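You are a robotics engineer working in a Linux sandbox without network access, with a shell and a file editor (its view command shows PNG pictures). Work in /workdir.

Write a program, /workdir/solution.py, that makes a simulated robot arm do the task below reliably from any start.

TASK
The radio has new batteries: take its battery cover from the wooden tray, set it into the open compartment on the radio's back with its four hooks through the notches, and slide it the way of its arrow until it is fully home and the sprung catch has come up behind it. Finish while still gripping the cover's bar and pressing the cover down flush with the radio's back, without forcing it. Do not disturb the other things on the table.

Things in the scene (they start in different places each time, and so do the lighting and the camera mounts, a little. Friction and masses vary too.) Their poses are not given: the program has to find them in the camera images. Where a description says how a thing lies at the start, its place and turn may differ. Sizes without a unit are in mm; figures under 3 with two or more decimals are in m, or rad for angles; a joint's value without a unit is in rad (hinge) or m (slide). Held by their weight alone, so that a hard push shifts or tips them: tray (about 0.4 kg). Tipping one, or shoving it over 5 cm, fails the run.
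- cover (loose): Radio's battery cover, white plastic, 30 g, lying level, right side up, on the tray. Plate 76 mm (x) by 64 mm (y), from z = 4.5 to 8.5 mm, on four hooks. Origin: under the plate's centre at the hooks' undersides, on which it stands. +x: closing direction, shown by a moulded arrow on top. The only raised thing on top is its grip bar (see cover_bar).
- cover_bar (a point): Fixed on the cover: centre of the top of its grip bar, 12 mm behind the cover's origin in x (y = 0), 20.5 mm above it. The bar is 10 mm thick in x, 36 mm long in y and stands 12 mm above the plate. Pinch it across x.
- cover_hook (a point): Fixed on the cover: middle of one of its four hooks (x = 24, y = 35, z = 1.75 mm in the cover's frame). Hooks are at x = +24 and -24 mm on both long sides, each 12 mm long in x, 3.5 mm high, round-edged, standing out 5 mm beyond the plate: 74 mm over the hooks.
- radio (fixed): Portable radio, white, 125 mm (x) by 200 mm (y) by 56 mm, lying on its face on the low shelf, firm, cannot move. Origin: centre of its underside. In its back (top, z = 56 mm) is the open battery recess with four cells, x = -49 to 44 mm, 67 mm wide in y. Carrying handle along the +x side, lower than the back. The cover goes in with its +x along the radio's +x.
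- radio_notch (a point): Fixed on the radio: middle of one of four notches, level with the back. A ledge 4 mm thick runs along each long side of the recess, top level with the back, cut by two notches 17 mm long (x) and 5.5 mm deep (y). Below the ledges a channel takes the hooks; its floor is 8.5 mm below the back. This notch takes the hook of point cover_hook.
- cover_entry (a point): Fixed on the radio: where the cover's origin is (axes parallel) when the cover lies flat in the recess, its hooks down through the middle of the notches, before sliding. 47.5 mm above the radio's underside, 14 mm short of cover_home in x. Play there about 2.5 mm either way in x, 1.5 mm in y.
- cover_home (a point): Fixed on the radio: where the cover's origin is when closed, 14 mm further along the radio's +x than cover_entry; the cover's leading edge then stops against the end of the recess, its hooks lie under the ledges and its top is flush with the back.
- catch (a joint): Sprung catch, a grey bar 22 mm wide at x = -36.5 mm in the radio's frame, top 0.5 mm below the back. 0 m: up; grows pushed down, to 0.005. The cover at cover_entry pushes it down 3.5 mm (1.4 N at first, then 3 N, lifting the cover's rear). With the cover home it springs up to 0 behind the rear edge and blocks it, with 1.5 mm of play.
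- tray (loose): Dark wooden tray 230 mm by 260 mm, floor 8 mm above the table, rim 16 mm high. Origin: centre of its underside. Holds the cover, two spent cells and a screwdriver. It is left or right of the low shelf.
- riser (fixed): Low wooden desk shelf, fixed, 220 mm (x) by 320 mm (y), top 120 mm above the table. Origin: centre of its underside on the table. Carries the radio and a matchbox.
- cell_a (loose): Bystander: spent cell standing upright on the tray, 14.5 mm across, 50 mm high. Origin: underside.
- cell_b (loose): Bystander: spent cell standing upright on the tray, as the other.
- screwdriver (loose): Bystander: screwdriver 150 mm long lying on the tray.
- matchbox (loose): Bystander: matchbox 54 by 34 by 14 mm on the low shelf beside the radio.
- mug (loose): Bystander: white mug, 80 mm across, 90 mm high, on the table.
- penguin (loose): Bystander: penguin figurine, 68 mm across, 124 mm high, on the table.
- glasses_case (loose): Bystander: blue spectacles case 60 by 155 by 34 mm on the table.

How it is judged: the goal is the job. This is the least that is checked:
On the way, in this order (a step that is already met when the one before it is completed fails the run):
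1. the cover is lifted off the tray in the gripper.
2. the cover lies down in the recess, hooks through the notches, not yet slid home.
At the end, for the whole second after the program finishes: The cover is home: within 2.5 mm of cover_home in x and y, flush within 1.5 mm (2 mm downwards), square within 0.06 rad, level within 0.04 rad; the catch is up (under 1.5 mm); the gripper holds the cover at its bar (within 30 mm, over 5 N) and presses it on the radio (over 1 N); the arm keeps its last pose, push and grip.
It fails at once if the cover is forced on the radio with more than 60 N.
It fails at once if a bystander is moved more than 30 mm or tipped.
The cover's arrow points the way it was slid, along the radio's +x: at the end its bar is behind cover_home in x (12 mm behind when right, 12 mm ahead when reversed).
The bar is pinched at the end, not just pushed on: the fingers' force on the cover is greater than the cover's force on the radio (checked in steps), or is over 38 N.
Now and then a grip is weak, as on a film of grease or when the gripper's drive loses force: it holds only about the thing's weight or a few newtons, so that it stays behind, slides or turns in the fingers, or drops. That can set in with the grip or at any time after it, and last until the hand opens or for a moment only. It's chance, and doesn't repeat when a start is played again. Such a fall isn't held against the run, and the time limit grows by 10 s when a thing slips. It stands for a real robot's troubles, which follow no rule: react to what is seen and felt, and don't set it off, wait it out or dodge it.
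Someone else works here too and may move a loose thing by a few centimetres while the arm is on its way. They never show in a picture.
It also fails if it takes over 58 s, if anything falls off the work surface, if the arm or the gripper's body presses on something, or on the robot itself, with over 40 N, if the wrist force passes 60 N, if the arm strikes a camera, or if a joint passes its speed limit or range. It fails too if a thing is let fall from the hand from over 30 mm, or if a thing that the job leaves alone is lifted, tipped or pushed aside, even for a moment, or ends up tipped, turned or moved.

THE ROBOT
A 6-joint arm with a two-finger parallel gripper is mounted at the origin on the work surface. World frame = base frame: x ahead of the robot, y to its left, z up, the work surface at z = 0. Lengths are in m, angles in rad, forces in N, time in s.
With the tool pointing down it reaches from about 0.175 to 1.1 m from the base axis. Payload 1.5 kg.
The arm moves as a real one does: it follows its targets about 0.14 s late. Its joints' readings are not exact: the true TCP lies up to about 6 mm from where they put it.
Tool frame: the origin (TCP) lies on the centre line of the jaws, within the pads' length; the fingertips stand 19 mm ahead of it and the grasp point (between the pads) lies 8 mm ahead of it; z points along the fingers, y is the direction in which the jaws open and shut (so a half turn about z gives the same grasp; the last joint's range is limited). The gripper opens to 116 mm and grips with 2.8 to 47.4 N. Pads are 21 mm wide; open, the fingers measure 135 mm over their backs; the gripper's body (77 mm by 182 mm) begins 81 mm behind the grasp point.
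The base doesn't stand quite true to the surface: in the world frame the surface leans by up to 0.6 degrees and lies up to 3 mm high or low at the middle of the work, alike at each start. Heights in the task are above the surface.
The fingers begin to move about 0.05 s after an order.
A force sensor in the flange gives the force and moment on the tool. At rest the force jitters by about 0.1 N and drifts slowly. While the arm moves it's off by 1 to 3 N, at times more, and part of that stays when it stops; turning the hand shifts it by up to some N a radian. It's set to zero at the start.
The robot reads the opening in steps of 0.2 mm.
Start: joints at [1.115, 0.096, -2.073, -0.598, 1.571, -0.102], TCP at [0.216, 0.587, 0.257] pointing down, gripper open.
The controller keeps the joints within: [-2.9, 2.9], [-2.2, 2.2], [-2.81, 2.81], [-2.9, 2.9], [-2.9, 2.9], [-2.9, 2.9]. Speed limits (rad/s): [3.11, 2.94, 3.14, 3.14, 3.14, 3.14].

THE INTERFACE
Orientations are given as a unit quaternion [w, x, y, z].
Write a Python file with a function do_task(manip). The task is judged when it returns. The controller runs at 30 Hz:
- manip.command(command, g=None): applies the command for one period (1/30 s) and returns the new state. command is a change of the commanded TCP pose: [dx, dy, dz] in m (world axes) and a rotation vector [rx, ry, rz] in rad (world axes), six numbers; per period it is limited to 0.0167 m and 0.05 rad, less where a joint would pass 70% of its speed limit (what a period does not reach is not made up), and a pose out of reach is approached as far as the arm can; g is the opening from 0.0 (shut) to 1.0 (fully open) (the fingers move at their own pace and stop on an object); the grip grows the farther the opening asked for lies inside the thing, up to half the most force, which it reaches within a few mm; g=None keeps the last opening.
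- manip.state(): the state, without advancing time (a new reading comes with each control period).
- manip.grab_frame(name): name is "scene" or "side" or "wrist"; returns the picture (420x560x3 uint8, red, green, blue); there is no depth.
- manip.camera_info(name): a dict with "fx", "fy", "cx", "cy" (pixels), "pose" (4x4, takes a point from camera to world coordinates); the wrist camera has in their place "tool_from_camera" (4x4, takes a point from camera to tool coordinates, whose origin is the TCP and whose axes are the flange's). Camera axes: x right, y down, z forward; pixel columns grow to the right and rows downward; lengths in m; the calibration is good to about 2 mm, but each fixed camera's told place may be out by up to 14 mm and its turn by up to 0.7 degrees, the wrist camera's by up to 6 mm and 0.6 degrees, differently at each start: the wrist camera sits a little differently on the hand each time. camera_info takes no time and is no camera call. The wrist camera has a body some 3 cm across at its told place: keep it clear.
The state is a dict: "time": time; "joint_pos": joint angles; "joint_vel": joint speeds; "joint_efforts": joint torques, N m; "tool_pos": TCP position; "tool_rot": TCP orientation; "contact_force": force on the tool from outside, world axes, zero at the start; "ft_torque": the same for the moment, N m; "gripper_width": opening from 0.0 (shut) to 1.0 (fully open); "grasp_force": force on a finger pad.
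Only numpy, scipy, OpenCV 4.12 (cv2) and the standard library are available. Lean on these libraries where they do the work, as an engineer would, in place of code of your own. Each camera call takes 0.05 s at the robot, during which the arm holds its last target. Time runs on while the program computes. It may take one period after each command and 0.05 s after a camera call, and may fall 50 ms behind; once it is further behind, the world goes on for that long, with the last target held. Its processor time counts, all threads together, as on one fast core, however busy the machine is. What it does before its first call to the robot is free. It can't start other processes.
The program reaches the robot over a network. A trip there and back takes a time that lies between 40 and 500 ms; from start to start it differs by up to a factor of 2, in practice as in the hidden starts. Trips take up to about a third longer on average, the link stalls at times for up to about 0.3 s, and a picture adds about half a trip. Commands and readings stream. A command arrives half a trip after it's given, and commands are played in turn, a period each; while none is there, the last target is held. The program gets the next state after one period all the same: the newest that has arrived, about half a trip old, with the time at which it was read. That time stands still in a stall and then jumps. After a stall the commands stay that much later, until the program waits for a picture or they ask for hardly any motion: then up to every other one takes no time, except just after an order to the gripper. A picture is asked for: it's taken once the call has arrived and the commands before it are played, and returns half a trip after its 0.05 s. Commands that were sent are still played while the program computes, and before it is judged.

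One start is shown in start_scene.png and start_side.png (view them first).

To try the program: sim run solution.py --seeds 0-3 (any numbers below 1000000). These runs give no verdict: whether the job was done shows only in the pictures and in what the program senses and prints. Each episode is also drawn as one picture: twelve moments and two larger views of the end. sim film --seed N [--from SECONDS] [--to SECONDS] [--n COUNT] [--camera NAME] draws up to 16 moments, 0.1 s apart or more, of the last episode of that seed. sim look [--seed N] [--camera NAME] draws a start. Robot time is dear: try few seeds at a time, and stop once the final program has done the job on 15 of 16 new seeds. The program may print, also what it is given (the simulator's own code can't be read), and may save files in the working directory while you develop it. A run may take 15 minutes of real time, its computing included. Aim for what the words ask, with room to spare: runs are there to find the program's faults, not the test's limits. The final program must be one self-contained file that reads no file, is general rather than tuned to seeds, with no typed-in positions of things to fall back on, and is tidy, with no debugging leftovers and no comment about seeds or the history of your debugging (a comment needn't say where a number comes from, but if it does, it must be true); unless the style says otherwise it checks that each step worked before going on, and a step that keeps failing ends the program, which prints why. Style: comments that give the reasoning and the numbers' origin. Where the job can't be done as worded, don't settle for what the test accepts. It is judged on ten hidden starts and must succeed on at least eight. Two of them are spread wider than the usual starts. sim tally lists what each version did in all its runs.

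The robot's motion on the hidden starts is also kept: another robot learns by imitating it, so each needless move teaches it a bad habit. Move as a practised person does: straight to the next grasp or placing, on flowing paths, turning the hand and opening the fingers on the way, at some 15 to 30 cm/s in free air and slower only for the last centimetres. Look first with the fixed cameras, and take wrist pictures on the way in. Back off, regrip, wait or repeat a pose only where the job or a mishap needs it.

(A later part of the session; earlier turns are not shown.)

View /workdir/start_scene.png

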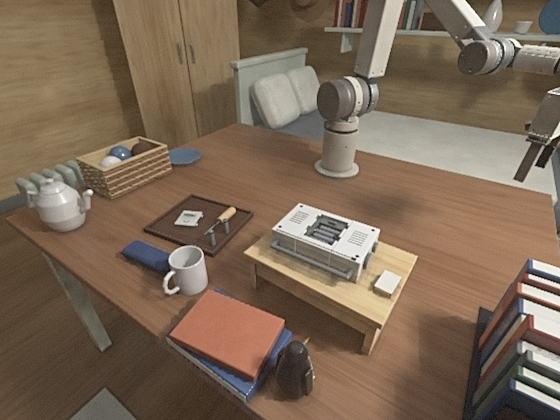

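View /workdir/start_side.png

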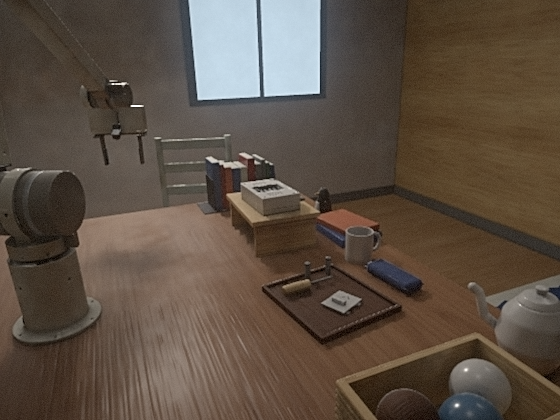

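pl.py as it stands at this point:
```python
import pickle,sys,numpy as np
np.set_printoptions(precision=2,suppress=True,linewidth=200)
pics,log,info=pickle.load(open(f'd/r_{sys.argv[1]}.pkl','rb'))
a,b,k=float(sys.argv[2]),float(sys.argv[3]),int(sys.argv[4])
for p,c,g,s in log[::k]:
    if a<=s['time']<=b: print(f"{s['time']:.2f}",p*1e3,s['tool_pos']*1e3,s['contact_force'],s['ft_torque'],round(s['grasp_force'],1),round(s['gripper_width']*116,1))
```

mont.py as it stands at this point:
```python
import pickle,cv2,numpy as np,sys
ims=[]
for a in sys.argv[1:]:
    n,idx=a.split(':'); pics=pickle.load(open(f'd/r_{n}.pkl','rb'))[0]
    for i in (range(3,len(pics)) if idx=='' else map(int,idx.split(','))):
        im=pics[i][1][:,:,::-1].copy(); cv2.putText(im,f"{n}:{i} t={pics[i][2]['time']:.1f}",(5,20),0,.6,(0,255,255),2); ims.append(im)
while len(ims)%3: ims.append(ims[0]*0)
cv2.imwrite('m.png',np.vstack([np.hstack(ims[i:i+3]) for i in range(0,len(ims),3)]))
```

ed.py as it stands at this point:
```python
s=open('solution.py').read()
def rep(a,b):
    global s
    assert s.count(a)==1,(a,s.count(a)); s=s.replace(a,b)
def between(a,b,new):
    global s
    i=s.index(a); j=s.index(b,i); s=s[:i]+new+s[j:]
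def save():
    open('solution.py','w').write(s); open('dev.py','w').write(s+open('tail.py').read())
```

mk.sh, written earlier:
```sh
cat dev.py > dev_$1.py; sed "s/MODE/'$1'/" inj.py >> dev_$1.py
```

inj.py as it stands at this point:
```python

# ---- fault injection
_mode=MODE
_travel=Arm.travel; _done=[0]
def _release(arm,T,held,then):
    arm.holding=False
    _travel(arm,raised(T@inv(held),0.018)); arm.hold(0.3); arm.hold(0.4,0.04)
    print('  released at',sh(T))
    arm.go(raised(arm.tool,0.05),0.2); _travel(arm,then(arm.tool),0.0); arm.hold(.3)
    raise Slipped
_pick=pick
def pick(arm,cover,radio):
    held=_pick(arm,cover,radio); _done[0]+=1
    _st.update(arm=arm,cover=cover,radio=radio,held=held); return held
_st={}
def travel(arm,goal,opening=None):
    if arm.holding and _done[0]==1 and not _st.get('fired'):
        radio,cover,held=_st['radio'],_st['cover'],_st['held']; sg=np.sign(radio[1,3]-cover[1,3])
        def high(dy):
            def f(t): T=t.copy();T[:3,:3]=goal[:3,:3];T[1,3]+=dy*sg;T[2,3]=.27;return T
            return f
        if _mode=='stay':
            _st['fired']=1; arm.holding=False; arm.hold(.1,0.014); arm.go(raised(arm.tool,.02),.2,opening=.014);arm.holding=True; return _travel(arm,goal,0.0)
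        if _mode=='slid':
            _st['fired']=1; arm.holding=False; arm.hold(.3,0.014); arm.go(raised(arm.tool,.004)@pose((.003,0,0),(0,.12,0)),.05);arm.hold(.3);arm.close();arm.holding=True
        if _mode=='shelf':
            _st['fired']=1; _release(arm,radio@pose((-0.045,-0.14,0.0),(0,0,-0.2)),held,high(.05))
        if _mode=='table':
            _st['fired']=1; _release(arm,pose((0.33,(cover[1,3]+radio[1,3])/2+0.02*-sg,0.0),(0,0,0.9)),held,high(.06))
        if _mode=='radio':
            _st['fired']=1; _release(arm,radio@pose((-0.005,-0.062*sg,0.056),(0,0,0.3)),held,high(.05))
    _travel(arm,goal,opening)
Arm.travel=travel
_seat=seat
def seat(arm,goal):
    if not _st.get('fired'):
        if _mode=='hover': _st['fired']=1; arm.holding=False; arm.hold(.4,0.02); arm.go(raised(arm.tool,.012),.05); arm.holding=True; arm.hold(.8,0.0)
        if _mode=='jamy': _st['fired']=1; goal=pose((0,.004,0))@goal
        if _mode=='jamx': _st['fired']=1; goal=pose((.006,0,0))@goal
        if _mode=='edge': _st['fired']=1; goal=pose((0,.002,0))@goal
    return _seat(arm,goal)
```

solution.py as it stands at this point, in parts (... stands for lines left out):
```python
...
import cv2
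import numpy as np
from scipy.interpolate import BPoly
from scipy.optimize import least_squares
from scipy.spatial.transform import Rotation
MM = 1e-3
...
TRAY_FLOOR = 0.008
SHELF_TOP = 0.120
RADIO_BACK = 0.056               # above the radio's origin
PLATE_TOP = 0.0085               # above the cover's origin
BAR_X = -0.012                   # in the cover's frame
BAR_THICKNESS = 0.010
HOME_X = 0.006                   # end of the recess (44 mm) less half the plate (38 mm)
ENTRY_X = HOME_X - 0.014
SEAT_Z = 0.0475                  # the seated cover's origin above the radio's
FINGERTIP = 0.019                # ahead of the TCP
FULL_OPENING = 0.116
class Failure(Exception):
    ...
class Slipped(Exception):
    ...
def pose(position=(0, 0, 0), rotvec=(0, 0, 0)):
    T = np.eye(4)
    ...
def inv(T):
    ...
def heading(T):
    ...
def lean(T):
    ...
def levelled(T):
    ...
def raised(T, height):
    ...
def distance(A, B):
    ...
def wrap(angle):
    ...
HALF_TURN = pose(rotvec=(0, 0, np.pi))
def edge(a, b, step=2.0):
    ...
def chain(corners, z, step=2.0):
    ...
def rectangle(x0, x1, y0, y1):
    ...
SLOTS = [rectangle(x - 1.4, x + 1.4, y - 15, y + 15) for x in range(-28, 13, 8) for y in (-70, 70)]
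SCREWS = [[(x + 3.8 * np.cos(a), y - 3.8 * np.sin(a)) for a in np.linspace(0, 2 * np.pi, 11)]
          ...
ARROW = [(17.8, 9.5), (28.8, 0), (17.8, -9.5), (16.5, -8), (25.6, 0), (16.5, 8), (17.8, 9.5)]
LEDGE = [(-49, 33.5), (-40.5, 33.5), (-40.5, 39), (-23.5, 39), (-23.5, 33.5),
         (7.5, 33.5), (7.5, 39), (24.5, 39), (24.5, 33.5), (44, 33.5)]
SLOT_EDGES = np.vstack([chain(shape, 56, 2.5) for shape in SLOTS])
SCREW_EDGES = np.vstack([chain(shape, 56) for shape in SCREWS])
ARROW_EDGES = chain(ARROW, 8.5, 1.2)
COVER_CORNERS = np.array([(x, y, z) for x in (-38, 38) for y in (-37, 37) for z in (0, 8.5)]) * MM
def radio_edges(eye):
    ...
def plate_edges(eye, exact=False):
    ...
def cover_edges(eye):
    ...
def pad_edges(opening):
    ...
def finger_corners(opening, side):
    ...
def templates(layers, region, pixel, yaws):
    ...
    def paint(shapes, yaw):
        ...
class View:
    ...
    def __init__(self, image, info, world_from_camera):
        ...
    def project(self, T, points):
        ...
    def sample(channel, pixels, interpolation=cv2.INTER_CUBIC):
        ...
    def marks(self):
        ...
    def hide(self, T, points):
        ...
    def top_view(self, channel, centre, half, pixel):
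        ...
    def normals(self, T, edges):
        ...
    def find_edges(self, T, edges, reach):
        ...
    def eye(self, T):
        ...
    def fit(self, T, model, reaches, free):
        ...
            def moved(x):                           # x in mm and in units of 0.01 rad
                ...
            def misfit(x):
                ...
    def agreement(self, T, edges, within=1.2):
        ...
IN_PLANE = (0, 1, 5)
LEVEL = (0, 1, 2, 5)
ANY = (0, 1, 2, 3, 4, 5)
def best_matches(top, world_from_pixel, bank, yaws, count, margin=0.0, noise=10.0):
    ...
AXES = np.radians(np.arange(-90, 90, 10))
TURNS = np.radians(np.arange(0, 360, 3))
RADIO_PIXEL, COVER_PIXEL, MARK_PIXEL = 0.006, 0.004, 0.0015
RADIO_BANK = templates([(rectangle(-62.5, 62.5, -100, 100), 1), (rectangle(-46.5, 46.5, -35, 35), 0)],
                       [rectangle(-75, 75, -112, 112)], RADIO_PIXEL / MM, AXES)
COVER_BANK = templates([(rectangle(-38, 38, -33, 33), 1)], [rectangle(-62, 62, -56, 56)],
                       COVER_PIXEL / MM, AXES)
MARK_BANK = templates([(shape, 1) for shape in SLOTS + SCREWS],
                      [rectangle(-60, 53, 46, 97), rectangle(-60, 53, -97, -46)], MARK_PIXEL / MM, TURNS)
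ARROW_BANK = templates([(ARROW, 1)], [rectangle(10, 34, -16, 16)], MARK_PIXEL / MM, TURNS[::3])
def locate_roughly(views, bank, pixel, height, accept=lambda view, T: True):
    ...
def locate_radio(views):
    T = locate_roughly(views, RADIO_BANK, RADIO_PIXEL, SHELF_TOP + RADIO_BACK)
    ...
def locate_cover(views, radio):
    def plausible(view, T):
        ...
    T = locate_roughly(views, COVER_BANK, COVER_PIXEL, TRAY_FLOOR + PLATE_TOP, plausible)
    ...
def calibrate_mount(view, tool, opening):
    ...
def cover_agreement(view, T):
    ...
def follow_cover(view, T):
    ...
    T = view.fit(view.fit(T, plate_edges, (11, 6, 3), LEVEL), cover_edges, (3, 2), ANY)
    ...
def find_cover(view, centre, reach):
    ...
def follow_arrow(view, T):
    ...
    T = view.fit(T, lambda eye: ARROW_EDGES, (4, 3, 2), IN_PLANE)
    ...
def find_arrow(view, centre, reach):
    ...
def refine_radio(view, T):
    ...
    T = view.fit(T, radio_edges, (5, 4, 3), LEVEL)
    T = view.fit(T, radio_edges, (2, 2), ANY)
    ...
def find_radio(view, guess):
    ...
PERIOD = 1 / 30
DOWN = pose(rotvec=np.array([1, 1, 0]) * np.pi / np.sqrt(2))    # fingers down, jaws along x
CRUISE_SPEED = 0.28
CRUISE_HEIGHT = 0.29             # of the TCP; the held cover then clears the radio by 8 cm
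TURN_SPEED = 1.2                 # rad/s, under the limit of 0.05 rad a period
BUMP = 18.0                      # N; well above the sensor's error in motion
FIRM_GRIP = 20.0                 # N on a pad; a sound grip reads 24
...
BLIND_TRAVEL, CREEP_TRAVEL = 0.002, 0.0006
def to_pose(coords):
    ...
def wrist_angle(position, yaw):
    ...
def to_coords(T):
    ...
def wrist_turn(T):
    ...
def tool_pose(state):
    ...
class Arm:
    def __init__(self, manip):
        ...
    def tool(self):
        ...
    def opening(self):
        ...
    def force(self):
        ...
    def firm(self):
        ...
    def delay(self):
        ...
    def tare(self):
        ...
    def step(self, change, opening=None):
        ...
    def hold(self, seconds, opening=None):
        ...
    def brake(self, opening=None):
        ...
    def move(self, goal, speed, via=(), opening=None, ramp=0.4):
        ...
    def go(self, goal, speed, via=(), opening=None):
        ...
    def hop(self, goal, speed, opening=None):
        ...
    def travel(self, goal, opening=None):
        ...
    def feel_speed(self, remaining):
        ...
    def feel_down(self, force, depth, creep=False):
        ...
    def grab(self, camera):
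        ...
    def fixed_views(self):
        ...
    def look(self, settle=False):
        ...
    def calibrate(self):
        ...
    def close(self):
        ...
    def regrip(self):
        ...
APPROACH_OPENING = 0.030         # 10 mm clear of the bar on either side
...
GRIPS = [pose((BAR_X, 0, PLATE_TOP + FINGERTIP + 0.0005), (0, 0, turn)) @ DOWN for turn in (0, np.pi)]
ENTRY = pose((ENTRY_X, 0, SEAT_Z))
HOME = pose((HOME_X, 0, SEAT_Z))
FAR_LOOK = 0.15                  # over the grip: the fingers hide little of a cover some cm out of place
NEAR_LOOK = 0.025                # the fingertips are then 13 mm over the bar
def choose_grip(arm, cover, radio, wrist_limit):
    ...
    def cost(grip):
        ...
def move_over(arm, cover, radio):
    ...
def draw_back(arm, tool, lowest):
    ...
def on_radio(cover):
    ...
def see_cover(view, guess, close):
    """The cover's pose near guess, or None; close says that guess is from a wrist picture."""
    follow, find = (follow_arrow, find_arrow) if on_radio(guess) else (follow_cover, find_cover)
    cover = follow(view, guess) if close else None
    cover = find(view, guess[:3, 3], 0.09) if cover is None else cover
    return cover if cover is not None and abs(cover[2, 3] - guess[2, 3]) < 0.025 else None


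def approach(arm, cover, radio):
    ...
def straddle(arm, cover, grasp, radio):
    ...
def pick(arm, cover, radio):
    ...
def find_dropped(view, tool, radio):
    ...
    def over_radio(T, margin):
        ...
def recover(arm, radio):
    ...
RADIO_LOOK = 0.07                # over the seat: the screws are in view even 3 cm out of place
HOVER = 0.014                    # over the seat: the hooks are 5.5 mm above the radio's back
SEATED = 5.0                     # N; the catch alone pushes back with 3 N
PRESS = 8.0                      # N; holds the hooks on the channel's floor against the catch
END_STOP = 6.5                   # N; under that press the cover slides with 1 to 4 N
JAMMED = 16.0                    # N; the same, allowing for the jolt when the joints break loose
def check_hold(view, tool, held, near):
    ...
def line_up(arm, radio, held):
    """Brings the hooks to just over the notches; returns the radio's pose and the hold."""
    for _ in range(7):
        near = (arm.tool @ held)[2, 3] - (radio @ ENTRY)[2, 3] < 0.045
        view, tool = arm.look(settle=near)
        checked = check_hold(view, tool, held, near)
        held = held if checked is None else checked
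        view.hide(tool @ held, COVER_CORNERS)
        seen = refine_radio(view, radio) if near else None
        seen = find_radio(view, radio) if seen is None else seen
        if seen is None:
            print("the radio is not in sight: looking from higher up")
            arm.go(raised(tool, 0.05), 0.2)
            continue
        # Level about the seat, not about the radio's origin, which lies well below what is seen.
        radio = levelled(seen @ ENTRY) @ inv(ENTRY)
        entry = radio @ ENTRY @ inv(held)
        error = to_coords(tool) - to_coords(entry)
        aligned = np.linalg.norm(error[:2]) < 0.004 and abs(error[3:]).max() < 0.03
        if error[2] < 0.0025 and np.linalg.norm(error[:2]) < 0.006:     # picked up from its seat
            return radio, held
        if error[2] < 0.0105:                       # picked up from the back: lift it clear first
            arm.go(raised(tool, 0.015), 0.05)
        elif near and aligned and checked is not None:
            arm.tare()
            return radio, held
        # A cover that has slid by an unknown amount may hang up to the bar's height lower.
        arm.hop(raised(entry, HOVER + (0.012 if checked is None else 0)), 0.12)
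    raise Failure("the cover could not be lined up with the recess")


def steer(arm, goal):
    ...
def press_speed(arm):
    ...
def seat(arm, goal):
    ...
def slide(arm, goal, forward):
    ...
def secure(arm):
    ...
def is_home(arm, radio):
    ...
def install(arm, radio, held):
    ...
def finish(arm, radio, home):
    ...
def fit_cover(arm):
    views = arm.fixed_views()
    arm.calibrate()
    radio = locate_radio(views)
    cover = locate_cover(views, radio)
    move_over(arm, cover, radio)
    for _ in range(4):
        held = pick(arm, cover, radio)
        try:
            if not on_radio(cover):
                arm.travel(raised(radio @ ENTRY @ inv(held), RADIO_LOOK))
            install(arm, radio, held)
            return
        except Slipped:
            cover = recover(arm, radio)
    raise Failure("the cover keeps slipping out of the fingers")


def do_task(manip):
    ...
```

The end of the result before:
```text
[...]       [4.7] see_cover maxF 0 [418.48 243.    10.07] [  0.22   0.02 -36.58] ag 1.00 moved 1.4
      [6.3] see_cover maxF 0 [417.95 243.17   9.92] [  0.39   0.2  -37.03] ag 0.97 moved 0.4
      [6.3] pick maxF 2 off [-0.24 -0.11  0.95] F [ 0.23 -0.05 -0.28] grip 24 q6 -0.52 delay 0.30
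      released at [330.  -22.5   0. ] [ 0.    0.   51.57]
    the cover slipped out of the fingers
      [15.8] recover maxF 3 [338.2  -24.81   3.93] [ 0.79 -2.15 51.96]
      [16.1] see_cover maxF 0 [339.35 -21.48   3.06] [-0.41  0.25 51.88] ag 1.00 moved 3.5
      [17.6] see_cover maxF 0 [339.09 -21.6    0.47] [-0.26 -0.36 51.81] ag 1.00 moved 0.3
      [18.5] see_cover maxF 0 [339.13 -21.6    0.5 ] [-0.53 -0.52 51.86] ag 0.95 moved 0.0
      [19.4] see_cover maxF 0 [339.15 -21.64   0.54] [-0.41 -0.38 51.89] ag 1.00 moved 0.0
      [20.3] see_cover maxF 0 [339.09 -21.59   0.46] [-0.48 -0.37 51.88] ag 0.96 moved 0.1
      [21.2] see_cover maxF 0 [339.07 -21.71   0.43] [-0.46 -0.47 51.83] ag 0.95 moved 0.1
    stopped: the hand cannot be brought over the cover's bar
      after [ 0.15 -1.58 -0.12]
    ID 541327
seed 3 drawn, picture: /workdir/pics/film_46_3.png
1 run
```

```bash
cd /workdir; python3 pl.py 541327 16 20 6; python3 -c "
import pickle
L=pickle.load(open('d/r_541327.pkl','rb'))[1]
for l in L[-260::30]: print(l[3]['time'],l[3]['joint_pos'].round(3),l[3]['tool_pos'].round(3))"; python3 mont.py 42091:9,10,11,12,13,14 613174:6,7,8
```

View /workdir/m.png

```text
16.17 [330.89 -34.01 181.75] [339.75 -34.65 184.79] [-0.24 -2.04 -0.03] [-0.06  0.01 -0.02] 0.0 29.9
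16.37 [331.49 -32.24 164.57] [339.82 -34.49 184.65] [-0.5  -2.15  0.14] [-0.05  0.01 -0.02] 0.0 29.9
16.57 [331.81 -31.29 125.8 ] [342.   -33.58 176.08] [ 0.04 -1.94  1.12] [-0.06  0.01 -0.  ] 0.0 29.9
16.77 [331.92 -30.97  86.01] [342.3  -32.24 141.88] [-0.12 -1.9   0.14] [-0.06  0.01 -0.03] 0.0 29.9
16.96 [331.94 -30.92  58.54] [341.71 -31.57 103.07] [ 0.02 -1.32  0.73] [-0.05  0.01 -0.01] 0.0 29.9
17.17 [331.94 -30.92  56.06] [339.22 -30.78  66.29] [ 0.13 -1.46 -1.79] [-0.06 -0.   -0.01] 0.0 29.9
17.37 [331.94 -30.92  56.06] [338.97 -30.7   57.26] [-0.47 -2.16 -0.37] [-0.04  0.   -0.01] 0.0 29.9
17.80 [331.7  -31.02  54.8 ] [340.31 -31.09  58.33] [-0.54 -1.73 -0.13] [-0.05  0.01 -0.02] 0.0 29.9
18.00 [331.67 -31.03  53.47] [341.23 -31.36  58.96] [-0.16 -1.82 -0.08] [-0.04  0.01 -0.02] 0.0 29.9
18.20 [331.67 -31.03  53.47] [340.56 -31.24  56.6 ] [-0.02 -2.28  0.02] [-0.05  0.   -0.02] 0.0 29.9
18.63 [331.68 -31.03  53.48] [340.25 -31.15  55.87] [ 0.19 -2.31 -0.11] [-0.06 -0.   -0.01] 0.0 29.9
18.83 [331.72 -31.03  53.5 ] [340.22 -31.15  55.82] [ 0.47 -2.16 -0.16] [-0.05 -0.   -0.01] 0.0 29.9
19.03 [331.72 -31.03  53.5 ] [340.22 -31.15  55.82] [ 0.03 -2.29  0.37] [-0.06  0.   -0.02] 0.0 29.9
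19.48 [331.72 -31.03  53.5 ] [340.22 -31.14  55.81] [ 0.22 -2.15  0.07] [-0.06  0.   -0.01] 0.0 29.9
19.68 [331.73 -31.06  53.54] [340.22 -31.15  55.82] [ 0.19 -1.97  0.04] [-0.05  0.   -0.02] 0.0 29.9
19.88 [331.74 -31.08  53.54] [340.22 -31.14  55.82] [ 0.4  -1.96 -0.05] [-0.05 -0.   -0.02] 0.0 29.9
11.8667 [-0.45  -0.653 -2.565 -0.336  1.576 -2.031] [ 0.339 -0.092  0.274]
13.175 [-0.447 -0.656 -2.568 -0.327  1.577 -2.002] [ 0.337 -0.089  0.272]
14.175 [-0.34  -0.68  -2.593 -0.344  1.579 -1.138] [ 0.339 -0.05   0.267]
15.175 [-0.301 -0.606 -2.671 -0.502  1.577  0.009] [ 0.34  -0.037  0.221]
16.4667 [-0.288 -0.506 -2.722 -0.657  1.571  0.376] [ 0.341 -0.034  0.183]
17.7 [-0.28   0.092 -2.8   -1.328  1.571  0.386] [ 0.34  -0.031  0.058]
18.9333 [-0.28   0.107 -2.8   -1.343  1.571  0.386] [ 0.34  -0.031  0.056]
20.4083 [-0.28   0.107 -2.8   -1.343  1.571  0.385] [ 0.34  -0.031  0.056]
21.65 [-0.281  0.107 -2.8   -1.343  1.571  0.385] [ 0.34  -0.031  0.056]
```

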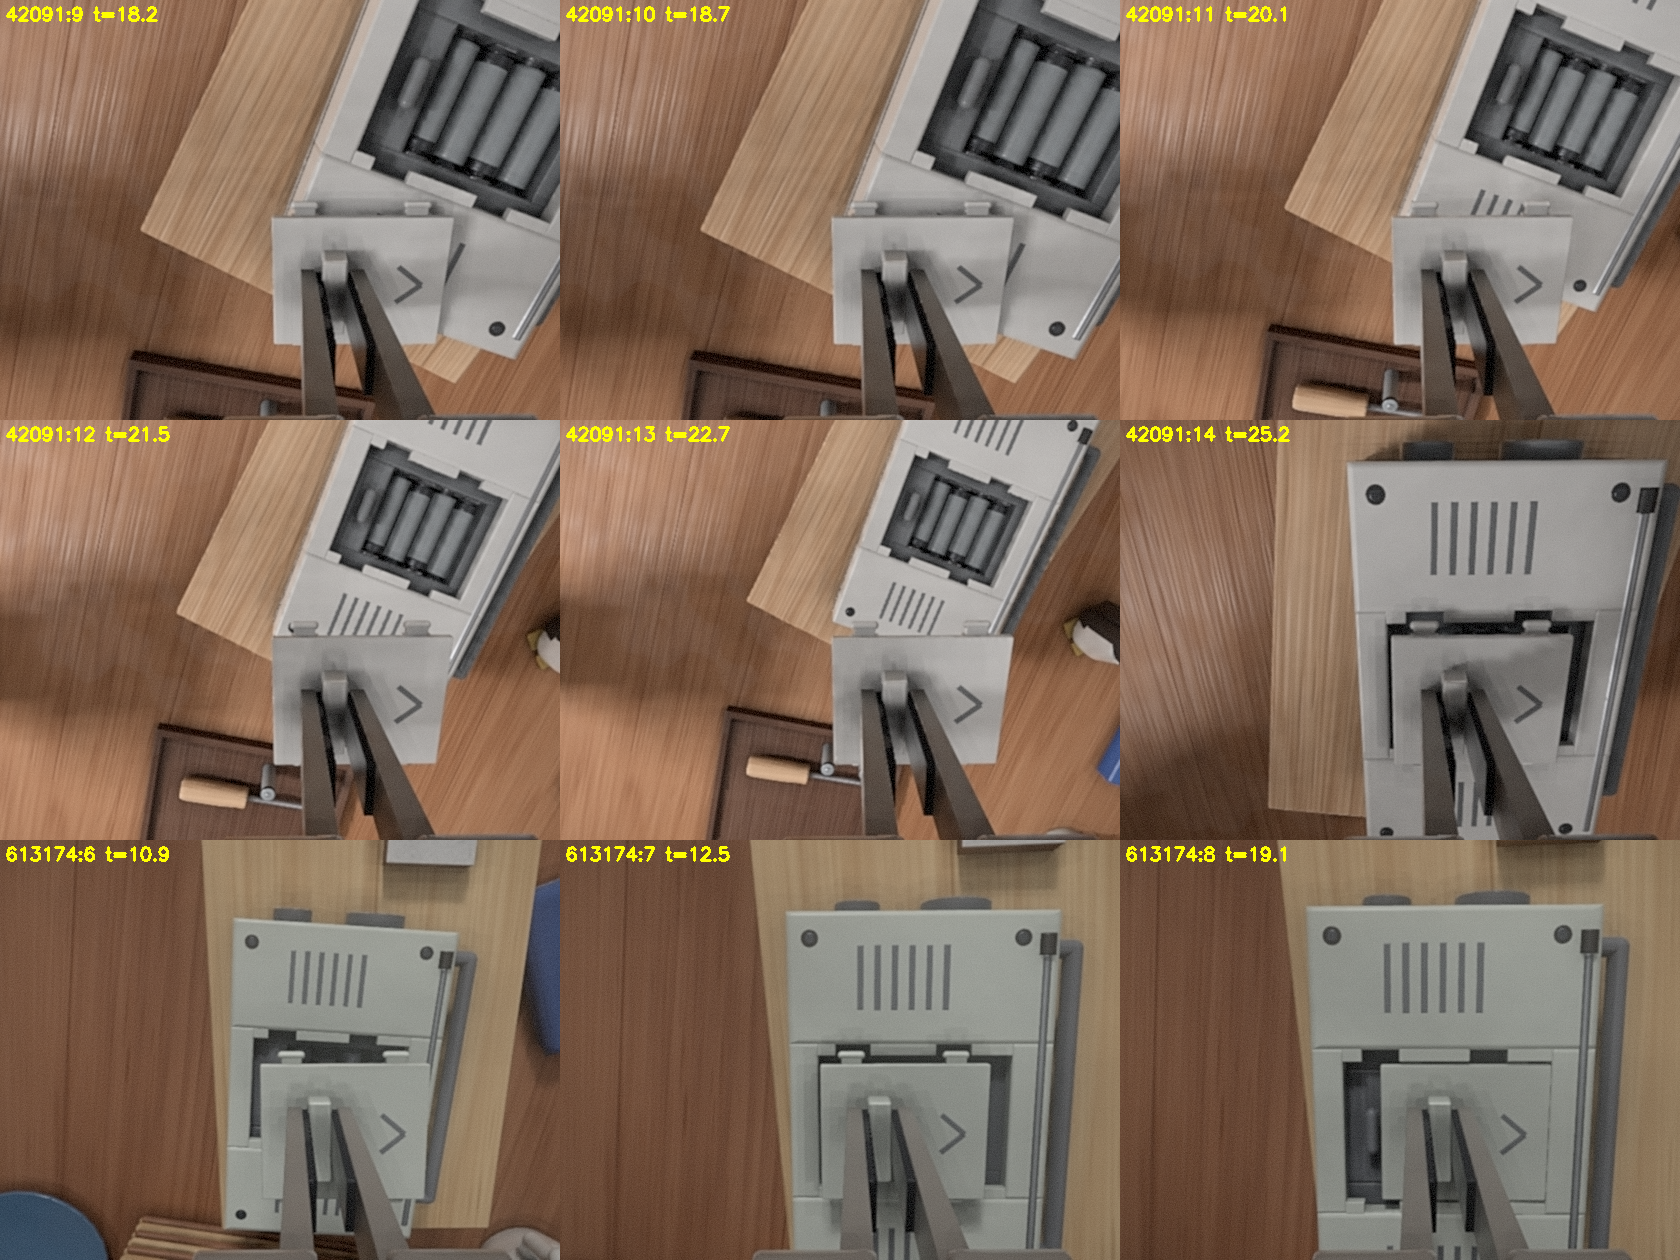

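```bash
cd /workdir; python3 - <<'E'
from ed import *
rep('''    return cover if cover is not None and abs(cover[2, 3] - guess[2, 3]) < 0.025 else None
''','''    if cover is not None and on_radio(guess):
        # The small arrow gives the direction to a few degrees; what shows of the outline does better.
        outlined = view.fit(cover, cover_edges, (5, 3, 2), LEVEL)
        if cover_agreement(view, outlined) > 0.65 and abs(outlined[2, 3] - cover[2, 3]) < 0.01:
            cover = outlined
    return cover if cover is not None and abs(cover[2, 3] - guess[2, 3]) < 0.025 else None
''')
rep('''            if not on_radio(cover):
''','''            # A cover that has dropped into the recess need not be lifted out again.
            if not (on_radio(cover) and (arm.tool @ held)[2, 3] < SHELF_TOP + RADIO_BACK - 0.003):
''')
rep("# picked up from the back: lift it clear first","# picked up half way in: lift it clear first")
save()
E
sed -i 's/pose((0.33,(cover/pose((0.43,(cover/; s/+0.02\*-sg,0.0/+0.03*-sg,0.0/' inj.py
for m in stay table radio hover jamy jamx edge slid shelf; do sh mk.sh $m; done
sim run dev_table.py --seeds 3; sim run dev_shelf.py --seeds 10; sim run dev_hover.py --seeds 2;  sim run dev_edge.py --seeds 6; sim run dev_jamx.py --seeds 5
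```

```text
seed 3: ran (31.67 s, 0.87 s of it while the program computed)
  peaks (forces smoothed over 0.04 s; joint_speed as a share of its limit): {'wrist_N': 20.92, 'joint_speed': 0.57}
  printed:
      [3.4] see_cover maxF 0 [418.59 244.36  12.67] [  0.76   0.05 -36.61] ag 1.00 moved 14.4
      [4.9] see_cover maxF 0 [418.45 242.99  10.03] [  0.15   0.04 -36.57] ag 1.00 moved 1.4
      [6.6] see_cover maxF 0 [417.95 243.12   9.84] [  0.36   0.1  -37.01] ag 0.97 moved 0.3
      [6.6] pick maxF 1 off [-0.19 -0.08  0.96] F [0.36 0.42 0.5 ] grip 24 q6 -0.52 delay 0.30
      released at [430.  -12.5   0. ] [ 0.    0.   51.57]
    the cover slipped out of the fingers
      [16.1] recover maxF 3 [429.36 -14.67   4.57] [ 0.43 -2.71 52.02]
      [16.4] see_cover maxF 0 [430.44 -11.32   3.28] [-0.51  0.26 51.92] ag 1.00 moved 3.5
      [17.9] see_cover maxF 0 [429.86 -11.37   0.36] [-1.08  0.25 51.85] ag 0.97 moved 0.6
      [19.5] see_cover maxF 0 [432.48 -12.97   0.33] [-0.27  0.72 51.49] ag 0.97 moved 3.3
      [19.5] pick maxF 9 off [3.3  0.11 0.97] F [0.01 0.43 2.51] grip 24 q6 0.47 delay 0.30
      [23.1] line_up maxF 3 [ 408.69 -319.24  121.04] [ 0.    0.   -0.12] coarse err 4 res [ 0.4  -0.36 15.96]
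      [25.8] seat maxF 5 True [ 0.21 -0.11  0.14] F [-0.03  0.92  5.16]
      [29.3] slide maxF 20 -0.59 [ 0.59  0.21 -0.03] F [-6.92  1.48 13.12]
      [29.6] is_home maxF 0 True F [-11.63   4.44  17.26] grip 27
    the cover is home
      after [-11.4    4.47  17.17]
    ID 541327
seed 3 drawn, picture: /workdir/pics/film_47_3.png
1 run
seed 10: stopped at 10.50 s: the force at the wrist passed 60 N (10.5 s, 0.53 s of it while the program computed)
  peaks (forces smoothed over 0.04 s; joint_speed as a share of its limit): {'wrist_N': 73.14, 'joint_speed': 0.26}
  printed:
      [4.9] see_cover maxF 0 [ 524.66 -247.13   12.87] [ 0.95 -0.   -8.08] ag 1.00 moved 21.1
      [6.4] see_cover maxF 0 [ 524.26 -248.51    9.47] [ 0.15  0.36 -8.29] ag 1.00 moved 1.4
      [8.0] see_cover maxF 0 [ 522.93 -248.49    9.07] [ 0.04  0.29 -8.79] ag 1.00 moved 1.2
      [8.0] pick maxF 1 off [-1.04 -0.17  0.64] F [-0.04  0.37  0.27] grip 24 q6 -1.99 delay 0.29
    stopped: the hand ran into something
seed 10 drawn, picture: /workdir/pics/film_48_10.png
1 run
seed 2: ran (26.76 s, 1.27 s of it while the program computed)
  peaks (forces smoothed over 0.04 s; joint_speed as a share of its limit): {'wrist_N': 29.69, 'joint_speed': 0.25}
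  printed:
      [5.4] see_cover maxF 0 [ 471.09 -349.26   12.55] [  0.88  -0.99 -18.57] ag 1.00 moved 21.8
      [7.0] see_cover maxF 0 [ 469.16 -350.29   10.12] [  0.27   0.04 -18.96] ag 0.96 moved 2.2
      [8.7] see_cover maxF 0 [ 468.3  -350.27    9.51] [ -0.12  -0.28 -18.82] ag 0.97 moved 1.1
      [8.7] pick maxF 2 off [-1.08 -0.28  1.2 ] F [-0.1  0.3  0.1] grip 24 q6 -2.00 delay 0.33
      [13.5] line_up maxF 1 [443.12 223.16 122.15] [  0.     0.   -10.82] coarse err 17 res [ 0.88  2.09 16.03]
    the cover slipped out of the fingers
      [16.1] recover maxF 1 [435.19 228.08 176.  ] [ 0.    0.   -9.53]
      [16.6] see_cover maxF 0 [435.86 225.77 170.81] [  0.     0.   -10.66] ag 0.80 moved 2.4
      [19.7] see_cover maxF 0 [437.88 226.25 170.14] [  0.17  -0.36 -10.79] ag 0.85 moved 0.4
      [19.7] pick maxF 14 off [-0.06 -0.17  0.12] F [-1.75 -2.38 11.07] grip 27 q6 -1.02 delay 0.33
      [20.4] line_up maxF 12 [443.07 223.25 122.15] [  0.    0.  -10.7] coarse err 17 res [2.34 1.98 0.48]
      [20.7] seat maxF 12 True [2.68 1.53 0.49] F [-1.98 -2.17 11.01]
      [24.3] slide maxF 30 -0.05 [-0.06 -0.61  0.4 ] F [-7.23 -1.4  14.12]
      [24.6] is_home maxF 0 True F [-10.43  -1.88  17.2 ] grip 29
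    the cover is home
      after [-10.4   -2.08  17.11]
    ID 924173
seed 2 drawn, picture: /workdir/pics/film_49_2.png
1 run
seed 6: ran (27.58 s, 0.68 s of it while the program computed)
  peaks (forces smoothed over 0.04 s; joint_speed as a share of its limit): {'wrist_N': 24.29, 'joint_speed': 0.3}
  printed:
      [5.1] see_cover maxF 0 [ 464.88 -173.98   12.77] [0.81 0.31 3.33] ag 1.00 moved 8.6
      [6.7] see_cover maxF 0 [ 463.21 -174.93    9.35] [-0.05  0.76  3.21] ag 1.00 moved 1.9
      [8.5] see_cover maxF 0 [ 462.49 -175.22    8.81] [-0.17  0.07  2.88] ag 0.97 moved 1.2
      [8.5] pick maxF 3 off [-1.06 -0.15  1.12] F [-0.2   0.13  0.71] grip 24 q6 -2.13 delay 0.36
      [12.8] line_up maxF 2 [409.74 234.92 122.9 ] [  0.    0.  -14.5] coarse err 8 res [ 0.71  1.05 15.03]
      [15.8] seat maxF 6 False [0.39 0.32 2.06] F [-2.47 -1.09  5.27]
    the cover caught on the rim of the recess
      [17.3] line_up maxF 1 [410.24 235.02 123.34] [  0.     0.   -14.51] coarse err 1 res [-0.6   0.24 14.03]
      [21.0] seat maxF 5 True [-0.04 -0.02 -0.78] F [-1.14 -1.06  5.02]
      [25.1] slide maxF 19 -0.31 [ 0.07 -0.95 -1.09] F [-7.26 -1.66 15.34]
      [25.4] is_home maxF 0 True F [-13.8   -3.97  20.42] grip 24
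    the cover is home
      after [-13.79  -3.89  20.38]
    ID 2379
seed 6 drawn, picture: /workdir/pics/film_50_6.png
1 run
seed 5: ran (22.67 s, 0.72 s of it while the program computed)
  peaks (forces smoothed over 0.04 s; joint_speed as a share of its limit): {'wrist_N': 31.65, 'joint_speed': 0.29}
  printed:
      [3.2] see_cover maxF 0 [420.05 289.43  14.1 ] [ 1.   -0.65 -7.09] ag 1.00 moved 8.9
      [4.7] see_cover maxF 0 [419.65 287.68  11.04] [ 0.91 -0.18 -7.33] ag 1.00 moved 1.8
      [6.3] see_cover maxF 0 [419.22 287.65  10.57] [ 0.52 -0.13 -7.46] ag 1.00 moved 0.4
      [6.3] pick maxF 2 off [-0.24 -0.2   1.24] F [0.26 0.16 0.45] grip 24 q6 -0.95 delay 0.29
      [11.1] line_up maxF 1 [ 405.74 -360.62  120.53] [ 0.    0.   -6.35] coarse err 6 res [ 1.41 -0.92 18.14]
      [13.0] seat maxF 6 False [ 2.25 -1.51 10.09] F [-1.33  1.94  5.49]
    the cover caught on the rim of the recess
      [14.3] line_up maxF 1 [ 405.58 -360.64  121.5 ] [ 0.    0.   -6.45] coarse err 0 res [ 0.44  0.43 13.7 ]
      [16.6] seat maxF 5 True [ 0.3  -0.15  0.93] F [-0.42  1.31  5.47]
      [20.3] slide maxF 32 -0.39 [ 0.32 -0.6   0.61] F [-6.87  2.58 11.13]
      [20.6] is_home maxF 0 True F [-9.2   2.93 12.38] grip 24
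    the cover is home
      after [-9.61  3.24 13.18]
    ID 994497
seed 5 drawn, picture: /workdir/pics/film_51_5.png
1 run
```

View /workdir/pics/film_48_10.png

```bash
cd /workdir; python3 pl.py 994497 16 20.5 3
```

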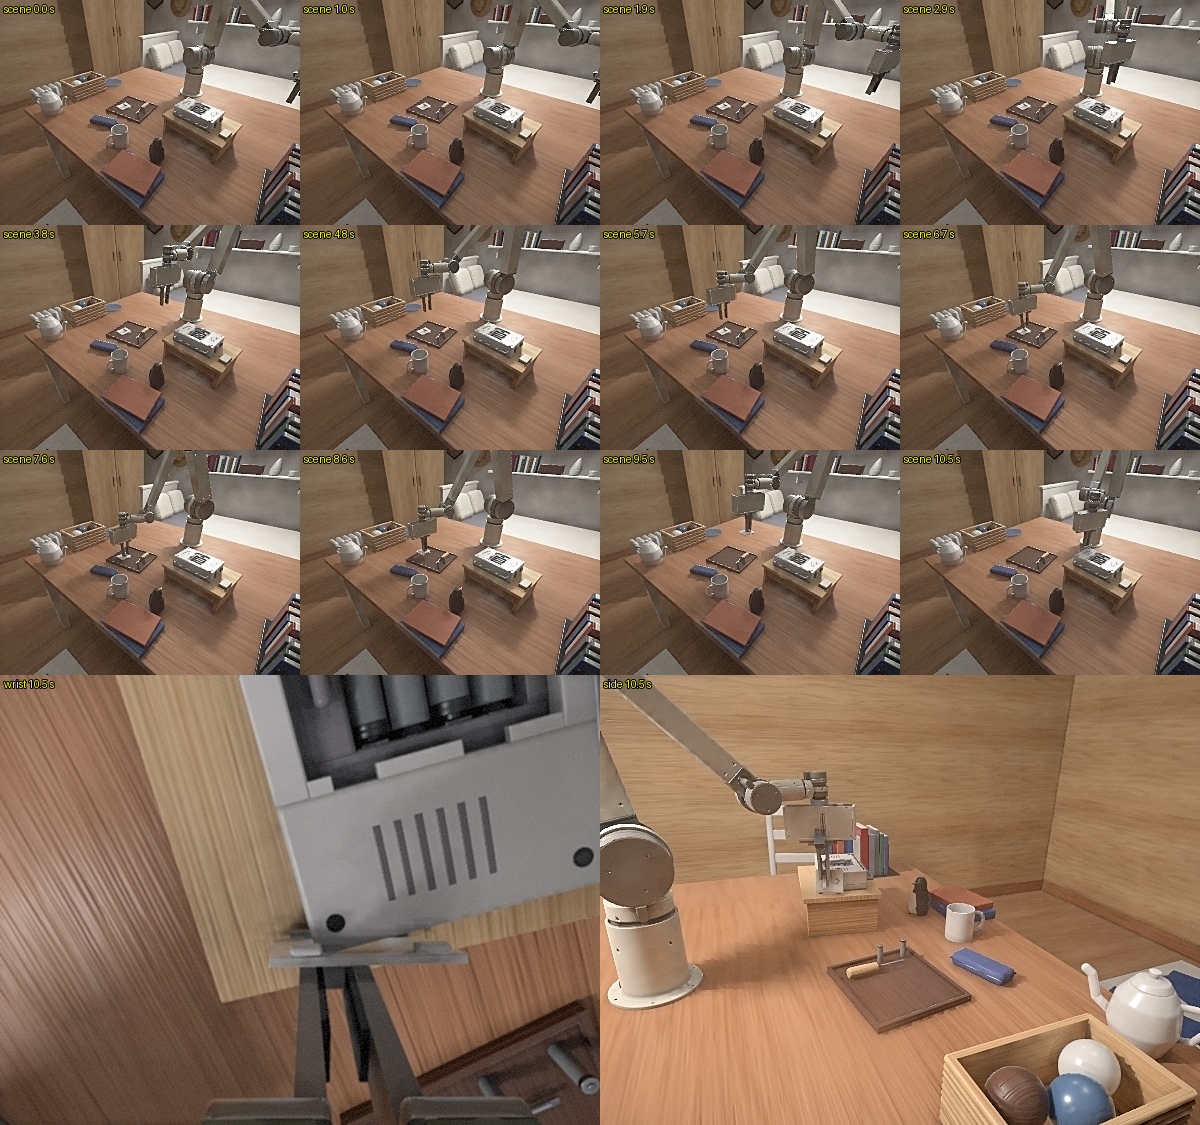

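```text
16.04 [ 385.8  -358.55  199.73] [ 386.12 -358.2   202.4 ] [-0.66 -0.03  1.25] [0.03 0.1  0.  ] 23.7 9.7
16.14 [ 385.78 -358.54  199.05] [ 386.22 -358.31  201.9 ] [-0.75 -0.03  1.68] [0.02 0.11 0.01] 23.7 9.7
16.24 [ 385.75 -358.52  198.46] [ 386.22 -358.31  201.23] [-0.26 -0.31  1.56] [0.03 0.09 0.  ] 23.7 9.7
16.34 [ 385.73 -358.51  197.98] [ 386.22 -358.31  200.54] [-0.31 -0.54  1.97] [-0.01  0.06  0.01] 23.7 9.7
16.44 [ 385.7  -358.5   197.62] [ 386.2  -358.3   199.89] [-0.23 -0.52  2.24] [-0.03  0.03  0.02] 23.7 9.7
16.54 [ 385.68 -358.48  197.37] [ 386.2  -358.29  199.37] [ 0.23 -0.66  2.74] [-0.06  0.01  0.03] 23.7 9.7
16.64 [ 385.67 -358.5   197.5 ] [ 386.27 -358.35  199.11] [-0.68  1.38  6.04] [ 0.26  0.2  -0.  ] 23.7 9.7
16.74 [ 385.93 -358.59  198.32] [ 386.36 -358.47  199.04] [-0.77  1.56  6.61] [ 0.24  0.22 -0.01] 23.7 9.7
16.84 [ 386.57 -358.72  198.86] [ 386.41 -358.53  199.03] [-0.84  1.22  6.9 ] [ 0.2   0.22 -0.01] 23.7 9.7
16.94 [ 387.25 -358.85  198.85] [ 386.4  -358.53  199.01] [-0.98  1.2   6.64] [ 0.18  0.2  -0.01] 23.7 9.7
17.04 [ 387.92 -358.99  198.84] [ 386.4  -358.52  199.  ] [-0.89  0.9   6.83] [ 0.17  0.2  -0.01] 23.7 9.7
17.14 [ 388.6  -359.12  198.82] [ 386.41 -358.52  199.02] [-0.5   0.79  6.92] [0.16 0.18 0.  ] 23.7 9.7
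17.24 [ 389.28 -359.25  198.81] [ 386.42 -358.52  198.91] [-0.91  2.08  9.52] [ 0.35  0.24 -0.  ] 23.7 9.7
17.34 [ 389.96 -359.37  198.9 ] [ 386.5  -358.61  198.77] [-3.05  4.72 20.98] [ 0.93  0.7  -0.  ] 23.7 9.7
17.44 [ 390.65 -359.45  199.07] [ 386.71 -358.84  198.79] [-3.28  5.13 19.6 ] [ 1.    0.69 -0.  ] 23.7 9.7
17.55 [ 391.34 -359.51  199.24] [ 387.06 -359.23  198.76] [-5.58  8.15 22.34] [1.68 1.18 0.07] 23.7 9.7
17.64 [ 392.03 -359.49  199.46] [ 387.26 -359.32  198.71] [-7.79 14.03 26.39] [2.92 1.62 0.08] 23.7 9.7
17.75 [ 392.73 -359.43  199.72] [ 387.63 -359.41  198.71] [-7.44 16.26 26.1 ] [3.35 1.64 0.13] 23.7 9.7
17.84 [ 393.44 -359.35  199.96] [ 388.14 -359.45  198.74] [-6.16 13.38 22.94] [2.79 1.33 0.13] 23.7 9.7
17.94 [ 394.14 -359.3   200.16] [ 388.69 -359.48  198.75] [-7.01 11.42 20.77] [2.4  1.48 0.14] 23.7 9.7
18.04 [ 394.83 -359.26  200.33] [ 389.26 -359.52  198.79] [-6.34  9.47 18.4 ] [1.96 1.42 0.13] 23.7 9.7
18.14 [ 395.53 -359.24  200.46] [ 389.83 -359.57  198.82] [-5.35  7.04 15.51] [1.42 1.18 0.13] 23.7 9.7
18.24 [ 396.22 -359.24  200.55] [ 390.41 -359.6   198.84] [-5.29  5.58 13.41] [1.08 1.09 0.11] 23.7 9.7
18.34 [ 396.92 -359.25  200.62] [ 391.02 -359.66  198.86] [-4.8   4.86 12.01] [0.96 1.03 0.12] 23.7 9.7
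18.45 [ 397.61 -359.25  200.67] [ 391.7  -359.7   198.88] [-4.37  3.59 10.44] [0.68 0.91 0.1 ] 23.7 9.7
18.54 [ 398.3  -359.27  200.71] [ 392.3  -359.74  198.88] [-3.83  3.02  9.37] [0.57 0.85 0.11] 23.7 9.7
18.64 [ 398.99 -359.29  200.73] [ 392.97 -359.78  198.9 ] [-3.85  2.85  9.07] [0.48 0.83 0.09] 23.7 9.7
18.74 [ 399.69 -359.31  200.74] [ 393.64 -359.82  198.91] [-3.81  2.3   8.57] [0.4  0.78 0.07] 23.7 9.7
18.84 [ 400.38 -359.32  200.77] [ 394.2  -359.87  198.91] [-3.43  2.08  8.55] [0.37 0.77 0.06] 23.7 9.7
18.94 [ 401.07 -359.34  200.78] [ 394.89 -359.9   198.91] [-2.53  1.56  7.92] [0.2  0.59 0.04] 23.7 9.7
19.04 [ 401.76 -359.36  200.77] [ 395.62 -359.96  198.94] [-2.12  1.15  7.19] [0.13 0.44 0.03] 23.7 9.7
19.14 [ 402.43 -359.38  200.76] [ 396.38 -360.03  198.99] [-1.11  0.47  6.4 ] [0.03 0.22 0.03] 23.7 9.7
19.25 [ 402.97 -359.38  200.74] [ 397.21 -360.09  199.02] [-0.11 -0.2   5.39] [-0.09 -0.01 -0.01] 23.7 9.7
19.34 [ 403.39 -359.37  200.71] [ 397.79 -360.11  198.97] [-1.3  -0.45  5.38] [-0.11  0.21 -0.03] 23.7 9.7
19.44 [ 403.71 -359.36  200.68] [ 398.38 -360.16  198.95] [-0.62 -0.49  5.46] [-0.19  0.12 -0.02] 23.7 9.7
19.55 [ 403.93 -359.33  200.66] [ 398.73 -360.2   198.87] [-2.71  0.21  7.61] [-0.    0.62  0.01] 23.7 9.7
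19.64 [ 404.15 -359.31  200.65] [ 399.02 -360.24  198.87] [-2.69  0.07  7.18] [-0.09  0.59  0.02] 23.7 9.7
19.74 [ 404.36 -359.28  200.64] [ 399.3  -360.24  198.87] [-2.72  0.03  7.26] [-0.11  0.6   0.  ] 23.7 9.7
19.84 [ 404.57 -359.25  200.64] [ 399.53 -360.25  198.87] [-2.83 -0.4   7.08] [-0.15  0.6  -0.  ] 23.7 9.7
19.94 [ 404.78 -359.23  200.63] [ 399.74 -360.26  198.89] [-2.39 -0.77  6.87] [-0.2   0.56 -0.01] 23.7 9.7
20.05 [ 404.99 -359.22  200.61] [ 399.96 -360.26  198.88] [-2.76 -0.76  6.9 ] [-0.26  0.54 -0.01] 23.7 9.7
20.14 [ 405.2  -359.21  200.61] [ 400.07 -360.28  198.87] [-3.84  0.01  8.03] [-0.03  0.79 -0.  ] 23.7 9.7
20.24 [ 405.41 -359.18  200.62] [ 400.13 -360.31  198.85] [-5.46  0.65  9.02] [0.08 1.1  0.03] 23.7 9.7
20.34 [ 405.62 -359.15  200.65] [ 400.17 -360.35  198.85] [-6.95  1.82 10.9 ] [0.33 1.5  0.04] 23.7 9.7
```

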